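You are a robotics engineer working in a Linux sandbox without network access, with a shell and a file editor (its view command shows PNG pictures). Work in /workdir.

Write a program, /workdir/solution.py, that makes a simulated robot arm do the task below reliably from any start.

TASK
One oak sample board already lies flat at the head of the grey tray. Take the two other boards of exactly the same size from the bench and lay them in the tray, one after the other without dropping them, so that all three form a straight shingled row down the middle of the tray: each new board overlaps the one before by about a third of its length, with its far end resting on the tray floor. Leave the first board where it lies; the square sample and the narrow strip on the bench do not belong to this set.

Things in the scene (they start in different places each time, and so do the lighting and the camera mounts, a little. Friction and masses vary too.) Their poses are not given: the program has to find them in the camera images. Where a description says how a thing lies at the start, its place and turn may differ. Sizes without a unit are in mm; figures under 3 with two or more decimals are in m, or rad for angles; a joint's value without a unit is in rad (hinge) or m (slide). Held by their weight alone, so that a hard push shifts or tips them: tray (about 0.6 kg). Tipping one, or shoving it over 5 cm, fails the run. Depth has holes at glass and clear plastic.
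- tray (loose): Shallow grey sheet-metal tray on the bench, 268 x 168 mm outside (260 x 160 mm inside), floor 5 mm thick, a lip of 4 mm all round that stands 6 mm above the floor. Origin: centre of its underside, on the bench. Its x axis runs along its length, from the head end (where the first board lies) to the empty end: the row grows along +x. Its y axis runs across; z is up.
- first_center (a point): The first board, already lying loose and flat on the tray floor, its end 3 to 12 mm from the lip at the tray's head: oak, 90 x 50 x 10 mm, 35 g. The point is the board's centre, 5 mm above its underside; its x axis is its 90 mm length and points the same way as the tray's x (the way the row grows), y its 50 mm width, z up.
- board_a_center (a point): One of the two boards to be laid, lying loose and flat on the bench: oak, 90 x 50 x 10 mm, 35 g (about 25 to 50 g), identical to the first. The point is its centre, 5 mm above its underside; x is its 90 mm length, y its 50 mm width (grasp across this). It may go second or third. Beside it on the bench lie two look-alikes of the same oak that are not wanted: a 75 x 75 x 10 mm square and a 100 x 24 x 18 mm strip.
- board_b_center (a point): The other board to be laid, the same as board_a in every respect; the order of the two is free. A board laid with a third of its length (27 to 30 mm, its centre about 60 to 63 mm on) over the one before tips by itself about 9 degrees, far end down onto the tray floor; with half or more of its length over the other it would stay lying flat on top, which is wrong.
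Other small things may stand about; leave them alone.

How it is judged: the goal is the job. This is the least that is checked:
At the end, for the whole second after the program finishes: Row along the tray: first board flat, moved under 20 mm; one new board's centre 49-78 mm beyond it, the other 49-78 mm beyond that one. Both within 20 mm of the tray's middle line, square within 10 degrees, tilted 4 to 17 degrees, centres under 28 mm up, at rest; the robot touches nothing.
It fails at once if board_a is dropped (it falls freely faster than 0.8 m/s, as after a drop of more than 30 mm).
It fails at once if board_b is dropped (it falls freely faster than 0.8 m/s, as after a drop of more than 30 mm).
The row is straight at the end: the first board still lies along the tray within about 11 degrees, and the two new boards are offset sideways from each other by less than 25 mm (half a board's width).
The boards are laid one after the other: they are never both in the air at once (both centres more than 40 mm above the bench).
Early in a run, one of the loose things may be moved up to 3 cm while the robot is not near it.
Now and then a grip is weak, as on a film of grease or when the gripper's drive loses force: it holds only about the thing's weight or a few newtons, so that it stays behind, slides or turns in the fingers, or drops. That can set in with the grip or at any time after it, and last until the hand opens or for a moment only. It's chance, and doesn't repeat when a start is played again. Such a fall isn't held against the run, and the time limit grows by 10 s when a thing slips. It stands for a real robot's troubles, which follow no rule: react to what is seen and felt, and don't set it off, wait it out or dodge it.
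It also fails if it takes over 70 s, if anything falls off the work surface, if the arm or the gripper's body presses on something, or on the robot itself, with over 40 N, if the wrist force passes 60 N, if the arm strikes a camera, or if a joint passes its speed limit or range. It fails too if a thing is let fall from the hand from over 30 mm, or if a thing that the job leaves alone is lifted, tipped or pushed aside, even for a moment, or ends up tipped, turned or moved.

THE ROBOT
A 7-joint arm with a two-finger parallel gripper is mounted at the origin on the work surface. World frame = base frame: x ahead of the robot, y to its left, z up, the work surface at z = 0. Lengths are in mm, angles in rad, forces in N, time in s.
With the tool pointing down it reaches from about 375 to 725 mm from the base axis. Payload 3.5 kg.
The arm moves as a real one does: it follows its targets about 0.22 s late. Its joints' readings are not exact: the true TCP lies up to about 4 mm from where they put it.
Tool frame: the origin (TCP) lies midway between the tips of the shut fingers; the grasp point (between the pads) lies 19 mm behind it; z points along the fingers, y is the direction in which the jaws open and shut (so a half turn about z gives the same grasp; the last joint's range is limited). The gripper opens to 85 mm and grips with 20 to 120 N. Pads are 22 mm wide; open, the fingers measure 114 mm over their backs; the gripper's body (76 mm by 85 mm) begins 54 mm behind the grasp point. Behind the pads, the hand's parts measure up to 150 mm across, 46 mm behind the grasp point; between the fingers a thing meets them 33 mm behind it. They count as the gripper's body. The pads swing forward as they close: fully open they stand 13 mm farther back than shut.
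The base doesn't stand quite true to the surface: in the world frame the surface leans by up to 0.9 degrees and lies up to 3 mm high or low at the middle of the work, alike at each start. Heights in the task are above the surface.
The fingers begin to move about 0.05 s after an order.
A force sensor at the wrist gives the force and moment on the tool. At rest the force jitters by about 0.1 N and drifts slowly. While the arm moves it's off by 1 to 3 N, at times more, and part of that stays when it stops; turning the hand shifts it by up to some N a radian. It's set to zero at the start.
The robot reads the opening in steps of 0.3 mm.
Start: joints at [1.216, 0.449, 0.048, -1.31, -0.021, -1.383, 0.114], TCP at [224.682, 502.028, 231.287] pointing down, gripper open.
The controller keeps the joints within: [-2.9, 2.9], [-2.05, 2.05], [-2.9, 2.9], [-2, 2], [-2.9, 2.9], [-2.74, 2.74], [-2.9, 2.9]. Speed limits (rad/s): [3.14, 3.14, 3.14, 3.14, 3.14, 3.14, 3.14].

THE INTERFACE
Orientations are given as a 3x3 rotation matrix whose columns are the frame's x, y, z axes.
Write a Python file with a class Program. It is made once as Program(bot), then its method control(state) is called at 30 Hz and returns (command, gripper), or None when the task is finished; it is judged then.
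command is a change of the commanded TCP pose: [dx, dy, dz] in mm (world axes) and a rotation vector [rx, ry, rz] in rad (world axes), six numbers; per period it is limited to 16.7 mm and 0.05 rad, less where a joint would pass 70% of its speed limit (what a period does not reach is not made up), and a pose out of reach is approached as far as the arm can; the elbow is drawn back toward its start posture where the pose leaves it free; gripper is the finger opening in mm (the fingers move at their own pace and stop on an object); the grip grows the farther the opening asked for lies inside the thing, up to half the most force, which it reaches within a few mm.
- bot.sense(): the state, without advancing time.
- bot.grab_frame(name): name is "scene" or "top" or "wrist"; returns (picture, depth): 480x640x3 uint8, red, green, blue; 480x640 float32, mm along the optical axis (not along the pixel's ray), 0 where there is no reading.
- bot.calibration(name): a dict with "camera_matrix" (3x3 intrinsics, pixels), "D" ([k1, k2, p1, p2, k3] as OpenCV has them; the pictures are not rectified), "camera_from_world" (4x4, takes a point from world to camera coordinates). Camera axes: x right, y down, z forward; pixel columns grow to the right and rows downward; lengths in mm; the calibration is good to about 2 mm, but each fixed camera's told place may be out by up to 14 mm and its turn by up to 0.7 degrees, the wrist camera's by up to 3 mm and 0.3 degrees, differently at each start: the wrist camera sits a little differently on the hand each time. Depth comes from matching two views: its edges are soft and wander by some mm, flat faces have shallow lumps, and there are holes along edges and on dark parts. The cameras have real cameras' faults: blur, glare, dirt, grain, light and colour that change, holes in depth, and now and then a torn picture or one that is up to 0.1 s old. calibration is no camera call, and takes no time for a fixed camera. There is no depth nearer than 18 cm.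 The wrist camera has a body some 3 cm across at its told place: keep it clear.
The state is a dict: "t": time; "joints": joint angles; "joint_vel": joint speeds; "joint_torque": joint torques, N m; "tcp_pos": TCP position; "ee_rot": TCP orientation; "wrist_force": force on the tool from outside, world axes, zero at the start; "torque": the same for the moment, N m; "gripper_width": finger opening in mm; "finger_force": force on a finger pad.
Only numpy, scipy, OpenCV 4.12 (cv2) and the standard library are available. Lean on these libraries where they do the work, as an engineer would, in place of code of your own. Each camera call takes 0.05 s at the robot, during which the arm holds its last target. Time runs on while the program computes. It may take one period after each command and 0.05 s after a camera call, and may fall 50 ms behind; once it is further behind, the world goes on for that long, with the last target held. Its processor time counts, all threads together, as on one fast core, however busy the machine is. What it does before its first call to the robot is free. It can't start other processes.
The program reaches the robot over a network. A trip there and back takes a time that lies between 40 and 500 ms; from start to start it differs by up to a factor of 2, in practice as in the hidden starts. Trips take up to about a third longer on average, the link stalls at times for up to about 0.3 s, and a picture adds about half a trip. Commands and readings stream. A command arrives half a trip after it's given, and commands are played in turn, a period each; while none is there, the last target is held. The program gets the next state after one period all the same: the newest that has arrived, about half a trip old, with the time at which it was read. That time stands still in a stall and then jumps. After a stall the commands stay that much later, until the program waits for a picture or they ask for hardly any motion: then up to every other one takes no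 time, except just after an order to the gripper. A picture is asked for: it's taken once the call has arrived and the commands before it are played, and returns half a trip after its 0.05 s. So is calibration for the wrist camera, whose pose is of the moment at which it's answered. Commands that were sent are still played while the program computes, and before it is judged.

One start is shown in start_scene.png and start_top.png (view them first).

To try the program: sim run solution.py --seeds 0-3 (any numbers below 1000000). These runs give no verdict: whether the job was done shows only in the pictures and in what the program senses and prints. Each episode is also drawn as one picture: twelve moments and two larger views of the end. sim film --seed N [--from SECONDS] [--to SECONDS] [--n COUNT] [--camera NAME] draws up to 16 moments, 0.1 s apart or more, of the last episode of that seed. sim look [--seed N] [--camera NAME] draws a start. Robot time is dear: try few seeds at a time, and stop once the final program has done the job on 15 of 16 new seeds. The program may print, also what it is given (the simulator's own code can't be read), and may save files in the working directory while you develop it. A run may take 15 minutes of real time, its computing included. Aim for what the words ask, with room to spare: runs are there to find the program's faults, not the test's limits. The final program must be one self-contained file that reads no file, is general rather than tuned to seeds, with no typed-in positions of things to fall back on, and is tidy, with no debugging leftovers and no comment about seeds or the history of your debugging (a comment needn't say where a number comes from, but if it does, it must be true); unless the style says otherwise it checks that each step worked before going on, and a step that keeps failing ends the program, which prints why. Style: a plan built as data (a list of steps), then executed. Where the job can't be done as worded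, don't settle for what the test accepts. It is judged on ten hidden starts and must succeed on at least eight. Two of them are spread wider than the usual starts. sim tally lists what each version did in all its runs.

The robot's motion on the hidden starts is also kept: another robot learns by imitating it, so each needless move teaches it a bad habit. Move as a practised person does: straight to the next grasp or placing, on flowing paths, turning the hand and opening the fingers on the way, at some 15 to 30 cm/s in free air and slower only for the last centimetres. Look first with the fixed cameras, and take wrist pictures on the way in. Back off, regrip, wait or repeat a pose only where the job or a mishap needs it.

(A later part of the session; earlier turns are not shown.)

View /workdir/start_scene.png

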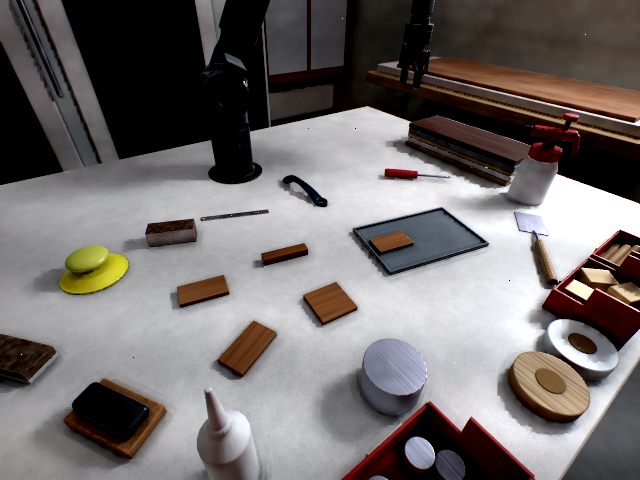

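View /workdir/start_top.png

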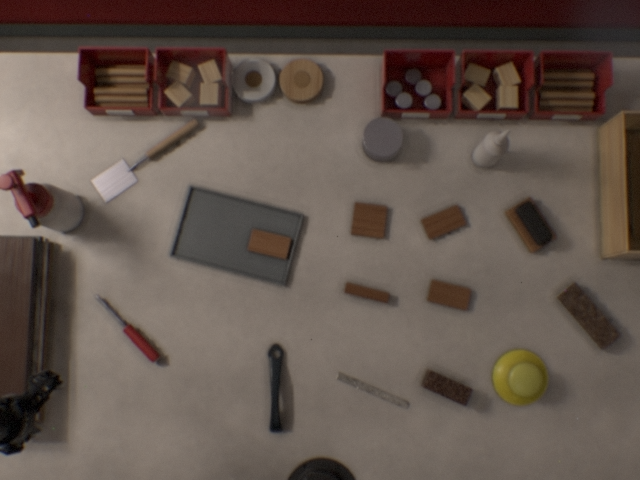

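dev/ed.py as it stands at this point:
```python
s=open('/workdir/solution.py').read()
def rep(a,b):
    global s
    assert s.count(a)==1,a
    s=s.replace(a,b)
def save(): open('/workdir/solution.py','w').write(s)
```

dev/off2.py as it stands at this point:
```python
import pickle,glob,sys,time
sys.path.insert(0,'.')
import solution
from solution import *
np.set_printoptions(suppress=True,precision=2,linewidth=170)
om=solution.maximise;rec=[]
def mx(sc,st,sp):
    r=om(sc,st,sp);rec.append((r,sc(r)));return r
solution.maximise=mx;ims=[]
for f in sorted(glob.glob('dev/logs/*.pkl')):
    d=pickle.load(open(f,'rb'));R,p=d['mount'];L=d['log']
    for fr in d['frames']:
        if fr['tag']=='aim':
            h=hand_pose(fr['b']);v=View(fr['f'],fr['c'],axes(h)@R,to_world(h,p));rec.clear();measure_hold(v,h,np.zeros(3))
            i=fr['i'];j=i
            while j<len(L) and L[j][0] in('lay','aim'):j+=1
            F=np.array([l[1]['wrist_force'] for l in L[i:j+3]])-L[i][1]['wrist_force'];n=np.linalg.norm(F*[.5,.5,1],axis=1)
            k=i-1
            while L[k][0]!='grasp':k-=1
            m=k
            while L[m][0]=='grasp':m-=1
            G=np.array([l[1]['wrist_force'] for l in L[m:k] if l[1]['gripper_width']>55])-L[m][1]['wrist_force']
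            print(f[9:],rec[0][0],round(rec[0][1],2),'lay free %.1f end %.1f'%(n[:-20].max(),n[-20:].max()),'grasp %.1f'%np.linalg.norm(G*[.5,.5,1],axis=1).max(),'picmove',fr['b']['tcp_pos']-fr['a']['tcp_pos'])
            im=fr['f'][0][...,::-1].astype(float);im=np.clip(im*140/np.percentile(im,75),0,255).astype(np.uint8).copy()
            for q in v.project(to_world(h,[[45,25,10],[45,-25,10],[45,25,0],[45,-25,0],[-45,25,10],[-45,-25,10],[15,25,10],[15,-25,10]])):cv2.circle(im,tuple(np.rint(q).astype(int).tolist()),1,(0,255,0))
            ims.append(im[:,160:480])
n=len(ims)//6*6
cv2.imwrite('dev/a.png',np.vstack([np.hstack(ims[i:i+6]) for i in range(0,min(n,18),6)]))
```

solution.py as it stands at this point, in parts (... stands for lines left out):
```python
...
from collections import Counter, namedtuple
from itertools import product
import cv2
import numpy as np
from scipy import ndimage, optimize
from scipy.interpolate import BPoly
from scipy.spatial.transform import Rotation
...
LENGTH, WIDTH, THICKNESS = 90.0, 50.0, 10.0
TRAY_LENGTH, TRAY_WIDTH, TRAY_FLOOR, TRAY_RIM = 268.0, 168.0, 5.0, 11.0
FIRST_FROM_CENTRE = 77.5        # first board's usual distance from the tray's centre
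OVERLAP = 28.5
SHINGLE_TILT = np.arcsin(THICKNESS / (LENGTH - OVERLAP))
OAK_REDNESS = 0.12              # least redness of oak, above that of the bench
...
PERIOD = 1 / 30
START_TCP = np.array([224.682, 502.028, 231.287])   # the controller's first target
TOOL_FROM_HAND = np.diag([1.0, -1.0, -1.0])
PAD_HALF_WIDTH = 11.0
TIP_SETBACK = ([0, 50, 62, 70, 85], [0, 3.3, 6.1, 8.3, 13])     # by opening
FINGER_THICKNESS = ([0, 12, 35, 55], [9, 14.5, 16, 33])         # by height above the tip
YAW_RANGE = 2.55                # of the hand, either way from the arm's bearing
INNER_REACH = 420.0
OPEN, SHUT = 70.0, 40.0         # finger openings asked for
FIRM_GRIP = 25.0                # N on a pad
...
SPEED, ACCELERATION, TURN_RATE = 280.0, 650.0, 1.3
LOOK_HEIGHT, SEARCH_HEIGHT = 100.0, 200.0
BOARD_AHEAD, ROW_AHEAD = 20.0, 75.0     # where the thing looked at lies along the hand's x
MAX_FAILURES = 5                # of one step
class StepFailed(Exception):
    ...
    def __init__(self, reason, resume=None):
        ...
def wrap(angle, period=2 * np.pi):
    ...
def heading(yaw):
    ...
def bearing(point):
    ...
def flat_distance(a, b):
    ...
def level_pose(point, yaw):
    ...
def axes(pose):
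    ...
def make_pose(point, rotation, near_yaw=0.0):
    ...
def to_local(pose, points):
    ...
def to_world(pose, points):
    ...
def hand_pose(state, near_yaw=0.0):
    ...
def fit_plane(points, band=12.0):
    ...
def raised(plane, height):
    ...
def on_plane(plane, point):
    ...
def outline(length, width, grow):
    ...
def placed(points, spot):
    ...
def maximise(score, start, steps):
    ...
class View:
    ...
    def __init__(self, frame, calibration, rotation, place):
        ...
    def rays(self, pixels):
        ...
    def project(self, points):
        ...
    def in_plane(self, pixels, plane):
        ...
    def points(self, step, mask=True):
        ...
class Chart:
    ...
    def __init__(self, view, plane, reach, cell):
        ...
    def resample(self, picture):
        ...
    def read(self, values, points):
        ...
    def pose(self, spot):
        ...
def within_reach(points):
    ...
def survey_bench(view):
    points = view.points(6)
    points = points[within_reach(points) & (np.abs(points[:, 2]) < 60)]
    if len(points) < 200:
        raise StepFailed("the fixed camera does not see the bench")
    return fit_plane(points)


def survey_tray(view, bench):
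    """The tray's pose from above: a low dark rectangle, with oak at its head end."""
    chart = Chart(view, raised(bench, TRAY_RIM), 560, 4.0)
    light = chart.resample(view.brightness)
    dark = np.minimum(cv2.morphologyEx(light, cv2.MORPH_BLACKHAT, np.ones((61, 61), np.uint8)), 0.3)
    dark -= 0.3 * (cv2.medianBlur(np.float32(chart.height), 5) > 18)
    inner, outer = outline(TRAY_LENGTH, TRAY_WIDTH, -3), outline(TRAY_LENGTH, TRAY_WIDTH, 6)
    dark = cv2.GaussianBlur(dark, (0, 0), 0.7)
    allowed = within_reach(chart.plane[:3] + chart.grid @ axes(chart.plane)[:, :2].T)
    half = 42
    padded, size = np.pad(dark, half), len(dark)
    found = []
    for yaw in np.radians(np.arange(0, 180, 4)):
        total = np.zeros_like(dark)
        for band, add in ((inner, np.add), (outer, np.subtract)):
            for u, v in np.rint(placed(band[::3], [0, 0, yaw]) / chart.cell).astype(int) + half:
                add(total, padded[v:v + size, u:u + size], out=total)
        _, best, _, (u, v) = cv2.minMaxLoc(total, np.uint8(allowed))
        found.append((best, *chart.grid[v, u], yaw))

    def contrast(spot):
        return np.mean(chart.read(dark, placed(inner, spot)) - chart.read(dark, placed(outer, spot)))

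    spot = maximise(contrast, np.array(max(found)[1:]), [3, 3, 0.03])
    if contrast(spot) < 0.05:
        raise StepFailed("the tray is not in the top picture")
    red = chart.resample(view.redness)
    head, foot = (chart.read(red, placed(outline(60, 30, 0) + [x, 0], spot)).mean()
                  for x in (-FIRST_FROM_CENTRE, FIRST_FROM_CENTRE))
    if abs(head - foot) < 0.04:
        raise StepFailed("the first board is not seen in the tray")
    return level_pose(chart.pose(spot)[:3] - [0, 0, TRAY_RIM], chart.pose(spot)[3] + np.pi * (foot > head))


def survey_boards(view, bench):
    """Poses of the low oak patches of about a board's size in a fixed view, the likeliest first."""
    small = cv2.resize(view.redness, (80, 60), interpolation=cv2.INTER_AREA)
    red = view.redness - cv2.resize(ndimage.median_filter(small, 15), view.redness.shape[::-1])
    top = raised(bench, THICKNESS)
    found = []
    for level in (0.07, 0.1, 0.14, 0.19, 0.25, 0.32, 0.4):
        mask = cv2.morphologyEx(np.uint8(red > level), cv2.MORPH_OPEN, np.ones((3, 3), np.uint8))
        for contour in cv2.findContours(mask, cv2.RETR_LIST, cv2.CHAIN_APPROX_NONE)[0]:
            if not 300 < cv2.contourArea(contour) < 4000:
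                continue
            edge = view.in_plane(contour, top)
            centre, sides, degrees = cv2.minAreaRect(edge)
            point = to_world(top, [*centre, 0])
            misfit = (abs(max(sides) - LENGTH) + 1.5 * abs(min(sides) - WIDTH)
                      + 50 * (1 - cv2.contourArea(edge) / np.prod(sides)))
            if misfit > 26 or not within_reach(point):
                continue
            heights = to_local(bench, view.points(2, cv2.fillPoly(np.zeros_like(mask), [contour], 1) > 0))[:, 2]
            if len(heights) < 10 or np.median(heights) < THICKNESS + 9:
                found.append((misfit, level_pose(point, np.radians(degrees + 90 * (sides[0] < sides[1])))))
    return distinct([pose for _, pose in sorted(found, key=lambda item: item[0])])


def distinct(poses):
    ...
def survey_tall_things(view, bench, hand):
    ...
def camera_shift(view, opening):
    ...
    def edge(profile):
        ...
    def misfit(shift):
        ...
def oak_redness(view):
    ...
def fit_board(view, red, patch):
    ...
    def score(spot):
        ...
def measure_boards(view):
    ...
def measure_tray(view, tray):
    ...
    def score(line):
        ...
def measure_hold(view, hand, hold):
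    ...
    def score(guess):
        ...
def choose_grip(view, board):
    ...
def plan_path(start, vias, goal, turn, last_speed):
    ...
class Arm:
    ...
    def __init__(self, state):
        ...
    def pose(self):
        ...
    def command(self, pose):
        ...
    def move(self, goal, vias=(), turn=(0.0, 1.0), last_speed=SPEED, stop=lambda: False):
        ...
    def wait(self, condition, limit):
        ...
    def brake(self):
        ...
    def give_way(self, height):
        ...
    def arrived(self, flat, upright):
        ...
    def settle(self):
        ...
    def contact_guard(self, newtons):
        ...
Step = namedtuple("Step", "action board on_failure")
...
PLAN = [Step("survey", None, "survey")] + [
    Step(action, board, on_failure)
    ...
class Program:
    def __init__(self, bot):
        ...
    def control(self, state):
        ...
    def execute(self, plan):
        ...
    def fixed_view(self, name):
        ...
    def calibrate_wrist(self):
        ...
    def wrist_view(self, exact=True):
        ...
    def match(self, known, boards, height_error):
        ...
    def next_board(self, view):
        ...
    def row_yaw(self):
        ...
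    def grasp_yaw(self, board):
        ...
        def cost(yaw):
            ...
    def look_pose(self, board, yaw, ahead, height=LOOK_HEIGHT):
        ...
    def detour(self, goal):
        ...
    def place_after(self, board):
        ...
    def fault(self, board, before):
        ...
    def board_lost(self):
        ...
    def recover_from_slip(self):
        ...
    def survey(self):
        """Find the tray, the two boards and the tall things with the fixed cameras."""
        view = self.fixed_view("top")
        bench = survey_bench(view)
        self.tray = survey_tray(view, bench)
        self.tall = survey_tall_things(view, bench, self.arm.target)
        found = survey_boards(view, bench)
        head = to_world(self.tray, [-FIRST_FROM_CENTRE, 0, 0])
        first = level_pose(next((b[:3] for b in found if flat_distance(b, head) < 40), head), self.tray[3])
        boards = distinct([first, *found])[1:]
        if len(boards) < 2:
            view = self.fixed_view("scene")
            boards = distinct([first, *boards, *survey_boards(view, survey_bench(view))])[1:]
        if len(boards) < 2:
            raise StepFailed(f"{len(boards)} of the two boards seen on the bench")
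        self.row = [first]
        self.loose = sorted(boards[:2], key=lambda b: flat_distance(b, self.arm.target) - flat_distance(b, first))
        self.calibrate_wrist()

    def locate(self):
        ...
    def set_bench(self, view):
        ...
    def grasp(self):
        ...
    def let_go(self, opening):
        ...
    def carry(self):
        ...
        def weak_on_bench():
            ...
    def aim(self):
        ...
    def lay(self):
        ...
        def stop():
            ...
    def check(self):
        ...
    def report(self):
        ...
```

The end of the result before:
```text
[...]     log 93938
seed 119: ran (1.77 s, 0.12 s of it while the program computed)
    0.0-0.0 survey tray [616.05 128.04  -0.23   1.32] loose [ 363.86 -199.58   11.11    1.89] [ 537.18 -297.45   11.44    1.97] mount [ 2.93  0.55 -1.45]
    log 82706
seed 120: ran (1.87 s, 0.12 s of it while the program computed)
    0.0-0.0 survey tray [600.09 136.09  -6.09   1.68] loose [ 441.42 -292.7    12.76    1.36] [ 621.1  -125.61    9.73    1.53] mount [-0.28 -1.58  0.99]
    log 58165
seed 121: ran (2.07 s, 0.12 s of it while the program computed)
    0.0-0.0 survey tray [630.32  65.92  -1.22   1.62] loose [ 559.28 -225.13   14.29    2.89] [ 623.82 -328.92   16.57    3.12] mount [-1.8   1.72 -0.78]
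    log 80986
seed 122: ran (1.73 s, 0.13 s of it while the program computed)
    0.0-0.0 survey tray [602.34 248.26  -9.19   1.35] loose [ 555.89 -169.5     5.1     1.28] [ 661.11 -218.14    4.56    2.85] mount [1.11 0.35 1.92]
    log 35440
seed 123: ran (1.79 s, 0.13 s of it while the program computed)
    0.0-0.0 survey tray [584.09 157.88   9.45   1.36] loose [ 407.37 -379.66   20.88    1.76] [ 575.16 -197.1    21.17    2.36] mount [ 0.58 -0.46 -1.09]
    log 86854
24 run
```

```bash
cd /workdir; cat > dev/off3.py <<'E'
import pickle,glob,sys,time,os
sys.path.insert(0,'.')
import solution
from solution import *
np.set_printoptions(suppress=True,precision=2,linewidth=170)
om=solution.maximise;rec=[]
def mx(sc,st,sp):
    r=om(sc,st,sp);rec.append((r,sc(r)));return r
solution.maximise=mx;ims=[]
for f in sorted(glob.glob('dev/logs/*.pkl'),key=os.path.getmtime):
    d=pickle.load(open(f,'rb'));fr=d['frames'][0];T=np.linalg.inv(fr['c']['camera_from_world']);v=View(fr['f'],fr['c'],T[:3,:3],T[:3,3])
    t=time.time();b=survey_bench(v);im=fr['f'][0][...,::-1].copy()
    def draw(p,l,w,c):cv2.polylines(im,[np.int32(np.rint(v.project(to_world(p,[[-l/2,0,0],[-l/2,w/2,0],[l/2,w/2,0],[l/2,-w/2,0],[-l/2,-w/2,0],[-l/2,0,0],[-l/2-20,0,0]]))))],False,c)
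    bs=survey_boards(v,b)
    try:
        tr=survey_tray(v,b);draw(raised(tr,11),268,168,(0,255,0))
        print(f[9:],'%.2f'%rec[-1][1],len(bs),min((to_local(tr,q[:3])[:2] for q in bs),key=np.linalg.norm),[x['cam'] for x in d['frames'][:3]],'%.2f'%(time.time()-t))
    except StepFailed as e:print(f,e)
    for q in bs:draw(q,90,50,(255,255,0))
    cv2.putText(im,f[9:-4],(70,120),0,.5,(0,0,255));ims.append(im[100:380,60:540])
    if '62458' in f:cv2.imwrite('dev/b.png',cv2.resize(im,None,fx=2,fy=2))
ims=ims[-24:]
cv2.imwrite('dev/a.png',np.vstack([np.hstack(ims[i:i+4]) for i in range(0,24,4)]))
E
python3 dev/off3.py
```

View /workdir/dev/a.png

View /workdir/dev/b.png

```text
69037.pkl 0.11 3 [-60.21   7.46] ['top', 'wrist', 'wrist'] 0.11
4543.pkl 0.12 3 [-79.91   2.91] ['top', 'wrist', 'wrist'] 0.10
53785.pkl 0.12 3 [-63.23   2.13] ['top', 'wrist', 'wrist'] 0.10
74396.pkl 0.11 3 [-62.95  -0.34] ['top', 'wrist', 'wrist'] 0.10
2832.pkl 0.13 3 [-67.59  -1.55] ['top', 'wrist', 'wrist'] 0.11
21490.pkl 0.11 3 [-84.17  -6.65] ['top', 'wrist', 'wrist'] 0.10
38312.pkl 0.11 4 [-62.15   1.28] ['top', 'wrist', 'wrist'] 0.10
71991.pkl 0.12 3 [-82.87   4.16] ['top', 'wrist', 'wrist'] 0.10
81684.pkl 0.12 3 [-60.87  -1.6 ] ['top', 'wrist', 'wrist'] 0.10
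65467.pkl 0.10 3 [-65.74  -3.95] ['top', 'wrist', 'wrist'] 0.09
47039.pkl 0.12 3 [-64.04  -2.64] ['top', 'wrist', 'wrist'] 0.09
31767.pkl 0.10 3 [-80.58   4.43] ['top', 'wrist', 'wrist'] 0.09
94390.pkl 0.13 3 [-67.86   3.6 ] ['top', 'wrist'] 0.09
70338.pkl 0.10 3 [-62.77 -10.1 ] ['top', 'wrist'] 0.09
85525.pkl 0.10 3 [-75.45   7.73] ['top', 'wrist'] 0.10
41720.pkl 0.13 3 [-76.98   0.56] ['top', 'wrist'] 0.10
68862.pkl 0.14 3 [-70.37  -3.5 ] ['top', 'wrist'] 0.10
23263.pkl 0.12 3 [-68.17   2.87] ['top', 'wrist'] 0.10
77492.pkl 0.10 3 [-80.54   0.72] ['top', 'wrist'] 0.10
36359.pkl 0.12 3 [-74.22  -7.73] ['top', 'wrist'] 0.10
21780.pkl 0.14 3 [-82.31  -5.13] ['top', 'wrist'] 0.09
92349.pkl 0.10 3 [-79.35  -4.66] ['top', 'wrist'] 0.09
43429.pkl 0.14 3 [-59.32  -3.67] ['top', 'wrist'] 0.09
85775.pkl 0.14 3 [-76.74   3.4 ] ['top', 'wrist'] 0.10
67462.pkl 0.12 3 [-62.66   4.04] ['top', 'wrist'] 0.09
62458.pkl 0.10 3 [  98.91 -435.05] ['top', 'wrist'] 0.10
9508.pkl 0.11 3 [-66.05   3.51] ['top', 'wrist'] 0.09
41957.pkl 0.13 3 [-79.66  -5.99] ['top', 'wrist'] 0.09
93938.pkl 0.14 3 [-64.27  -4.56] ['top', 'wrist'] 0.10
92664.pkl 0.13 3 [-74.01  -7.13] ['top', 'wrist'] 0.09
18088.pkl 0.14 3 [-63.69  -1.55] ['top', 'wrist'] 0.10
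82706.pkl 0.11 3 [-75.97   0.07] ['top', 'wrist'] 0.10
58165.pkl 0.12 3 [-66.48  -0.44] ['top', 'wrist'] 0.10
35440.pkl 0.13 3 [-62.33  -0.23] ['top', 'wrist'] 0.10
80986.pkl 0.12 3 [-80.57   2.64] ['top', 'wrist'] 0.10
86854.pkl 0.13 3 [-70.04   0.53] ['top', 'wrist'] 0.10
```

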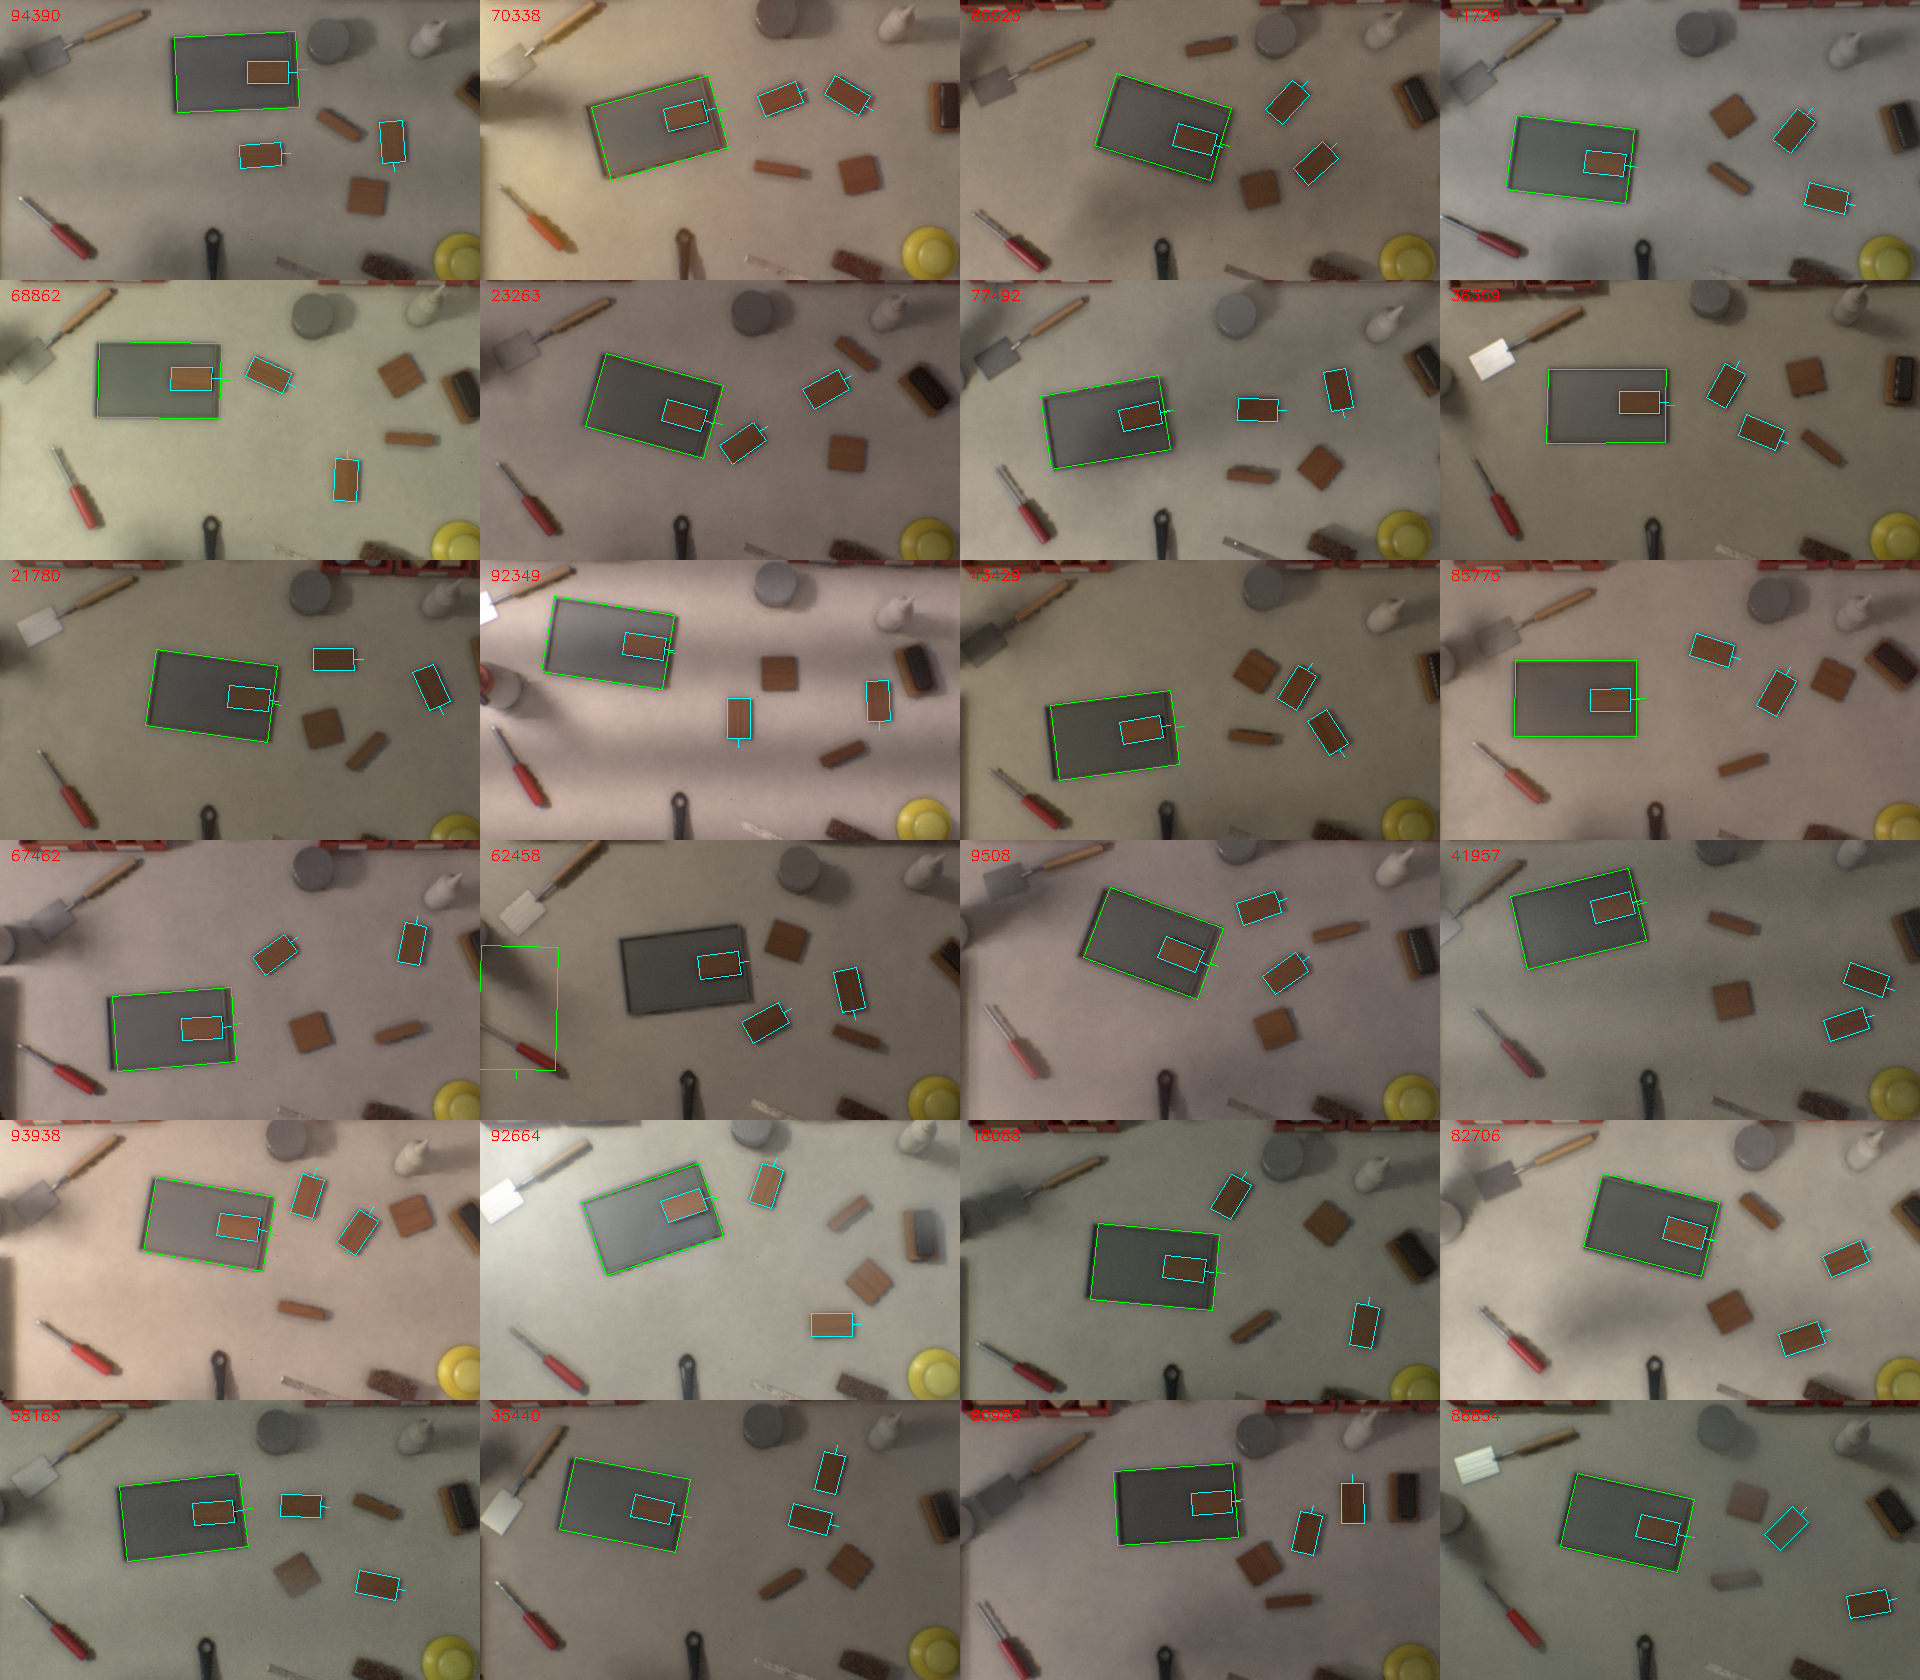

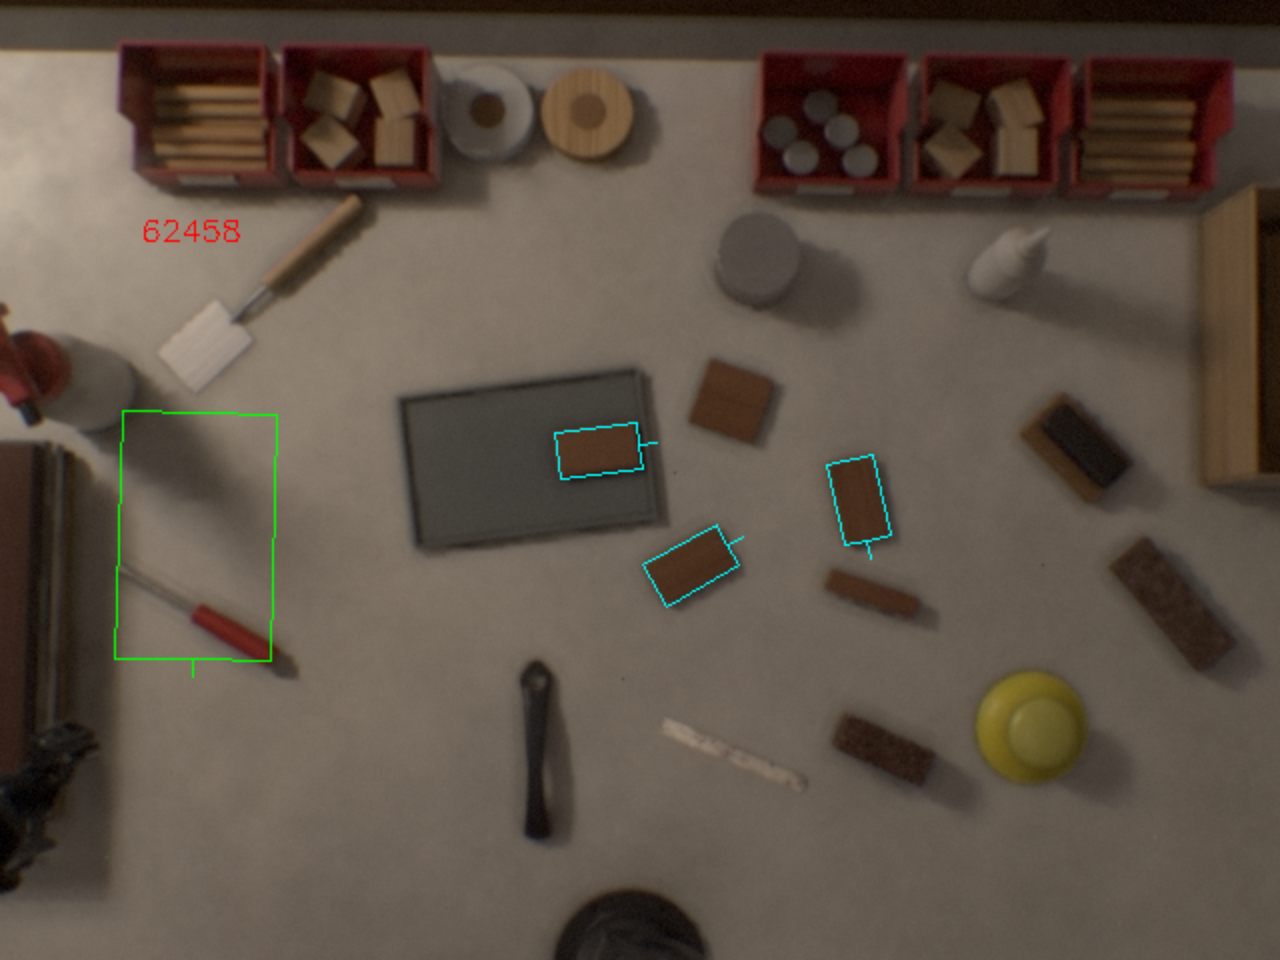

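```bash
cd /workdir; python3 - <<'E'
import sys;sys.path.insert(0,'dev')
from ed import *
import ed
a=ed.s.index('def survey_tray');b=ed.s.index('def survey_boards')
ed.s=ed.s[:a]+'''def survey_tray(view, bench, boards):
    """The pose of the tray, a dark rectangle seen from above, and the one of the boards at its head."""
    chart = Chart(view, raised(bench, TRAY_RIM), 720, 4.0)
    light = cv2.GaussianBlur(chart.resample(view.brightness), (0, 0), 0.6)
    # The outermost band lies beyond the tray's own shadow.
    bands = np.vstack([outline(TRAY_LENGTH, TRAY_WIDTH, grow) for grow in (-3, 6, 22)])

    def contrast(spot):
        rim, *outside = chart.read(light, placed(bands, spot)).reshape(3, -1)
        return np.mean(np.clip((outside - rim) / 0.15, -1, 1))

    found = []
    for board, flip in product(boards, (0, np.pi)):
        yaw = board[3] + flip
        usual = np.r_[to_local(chart.plane, board[:3] + FIRST_FROM_CENTRE * heading(yaw))[:2], yaw]
        spot = max(usual + list(product((-16, 0, 16), (-16, 0, 16), (-0.1, 0, 0.1))), key=contrast)
        found.append((contrast(spot), spot, board))
    if found:
        _, spot, board = max(found, key=lambda item: item[0])
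        spot = maximise(contrast, spot, [4, 4, 0.03])
        if contrast(spot) > 0.55:
            return level_pose(to_world(chart.plane, [spot[0], spot[1], -TRAY_RIM]), spot[2]), board
    raise StepFailed("no tray with a board at its head is seen")


'''+ed.s[b:]
a=ed.s.index('        self.tray = survey_tray(view, bench)');b=ed.s.index('        self.loose = sorted(')
ed.s=ed.s[:a]+'''        boards = survey_boards(view, bench)
        if len(boards) < 3:
            side = self.fixed_view("scene")
            boards = distinct(boards + survey_boards(side, survey_bench(side)))
        self.tray, first = survey_tray(view, bench, boards)
        self.tall = survey_tall_things(view, bench, self.arm.target)
        boards = [board for board in boards if board is not first]
        if len(boards) < 2:
            raise StepFailed(f"{len(boards)} of the two boards seen on the bench")
        self.row = [first]
'''+ed.s[b:]
save()
E
python3 - <<'E'
s=open('/workdir/dev/off3.py').read()
s=s.replace("tr=survey_tray(v,b);","tr,fb=survey_tray(v,b,bs);").replace("[x['cam'] for x in d['frames'][:3]],","'dyaw %.1f'%np.degrees(wrap(tr[3]-fb[3],np.pi)),'decoy',decoy(v,b,[q for q in bs if q is not fb]),").replace("'62458'","'38312'")
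s=s.replace("solution.maximise=mx;","""def decoy(v,b,bs):
    try:survey_tray(v,b,bs)
    except StepFailed:pass
    return round(rec[-1][1],2)
solution.maximise=mx;""").replace("    try:\n        tr","    if len(bs)>3:print(np.array(bs))\n    try:\n        tr")
open('/workdir/dev/off3.py','w').write(s)
E
python3 dev/off3.py
```

View /workdir/dev/b.png

```text
69037.pkl 0.98 3 [-65.07   7.87] dyaw -0.7 decoy 0.21 0.09
4543.pkl 1.00 3 [-84.47  -5.48] dyaw 0.9 decoy 0.37 0.08
53785.pkl 1.00 3 [-74.35   5.34] dyaw 1.1 decoy 0.07 0.08
74396.pkl 1.00 3 [-73.26   1.58] dyaw 0.4 decoy 0.42 0.08
2832.pkl 1.00 3 [-75.18  -0.21] dyaw 1.9 decoy 0.41 0.07
21490.pkl 1.00 3 [-75.19  -1.94] dyaw 2.3 decoy 0.37 0.08
[[ 687.88  -32.24   20.      1.59    0.      0.  ]
 [ 439.1  -232.55   23.57    2.97    0.      0.  ]
 [ 456.3    38.5    18.41    1.51    0.      0.  ]
 [ 309.75  405.     11.25    0.82    0.      0.  ]]
38312.pkl 1.00 4 [-70.01   6.4 ] dyaw -1.7 decoy 0.23 0.09
71991.pkl 1.00 3 [-76.01   3.36] dyaw -1.1 decoy 0.5 0.08
81684.pkl 1.00 3 [-72.9    3.32] dyaw 1.1 decoy 0.14 0.08
65467.pkl 1.00 3 [-70.99   2.68] dyaw -1.0 decoy 0.27 0.08
47039.pkl 1.00 3 [-72.21  -0.56] dyaw -0.4 decoy 0.32 0.08
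31767.pkl 1.00 3 [-74.48   5.4 ] dyaw 1.1 decoy 0.42 0.07
94390.pkl 1.00 3 [-74.67   0.95] dyaw 1.7 decoy 0.26 0.08
70338.pkl 1.00 3 [-72.38  -6.75] dyaw 1.2 decoy 0.38 0.08
85525.pkl 1.00 3 [-68.66   4.16] dyaw -2.0 decoy 0.27 0.08
41720.pkl 1.00 3 [-71.86   3.03] dyaw 0.6 decoy 0.23 0.08
68862.pkl 1.00 3 [-74.39  -0.78] dyaw 0.4 decoy 0.16 0.08
23263.pkl 1.00 3 [-77.38  -0.04] dyaw 0.0 decoy 0.32 0.08
77492.pkl 1.00 3 [-73.32  -5.07] dyaw -4.4 decoy 0.28 0.08
36359.pkl 1.00 3 [-69.07  -5.77] dyaw 1.2 decoy 0.16 0.08
21780.pkl 1.00 3 [-77.04  -1.05] dyaw -1.1 decoy 0.34 0.08
92349.pkl 1.00 3 [-72.56  -0.07] dyaw 1.0 decoy 0.37 0.08
43429.pkl 1.00 3 [-67.85  -6.62] dyaw -2.6 decoy 0.29 0.08
85775.pkl 1.00 3 [-77.35  -0.08] dyaw 0.0 decoy 0.26 0.08
67462.pkl 1.00 3 [-72.34   2.51] dyaw 0.5 decoy 0.23 0.08
62458.pkl 1.00 3 [-75.1    1.03] dyaw -0.6 decoy 0.38 0.08
9508.pkl 1.00 3 [-77.46   2.45] dyaw 1.7 decoy 0.29 0.08
41957.pkl 1.00 3 [-78.62  -3.8 ] dyaw 0.3 decoy 0.24 0.08
93938.pkl 1.00 3 [-71.68  -4.58] dyaw -0.9 decoy 0.34 0.08
92664.pkl 1.00 3 [-77.35  -4.39] dyaw 1.0 decoy 0.19 0.08
18088.pkl 1.00 3 [-72.26  -3.03] dyaw 1.7 decoy 0.22 0.09
82706.pkl 1.00 3 [-74.53   0.08] dyaw 2.2 decoy 0.26 0.08
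58165.pkl 1.00 3 [-75.25  -0.27] dyaw 1.9 decoy 0.3 0.09
35440.pkl 1.00 3 [-68.28  -0.28] dyaw 1.9 decoy 0.37 0.10
80986.pkl 1.00 3 [-73.09   3.98] dyaw 1.1 decoy 0.22 0.10
86854.pkl 1.00 3 [-77.47   0.08] dyaw 0.0 decoy 0.43 0.09
```

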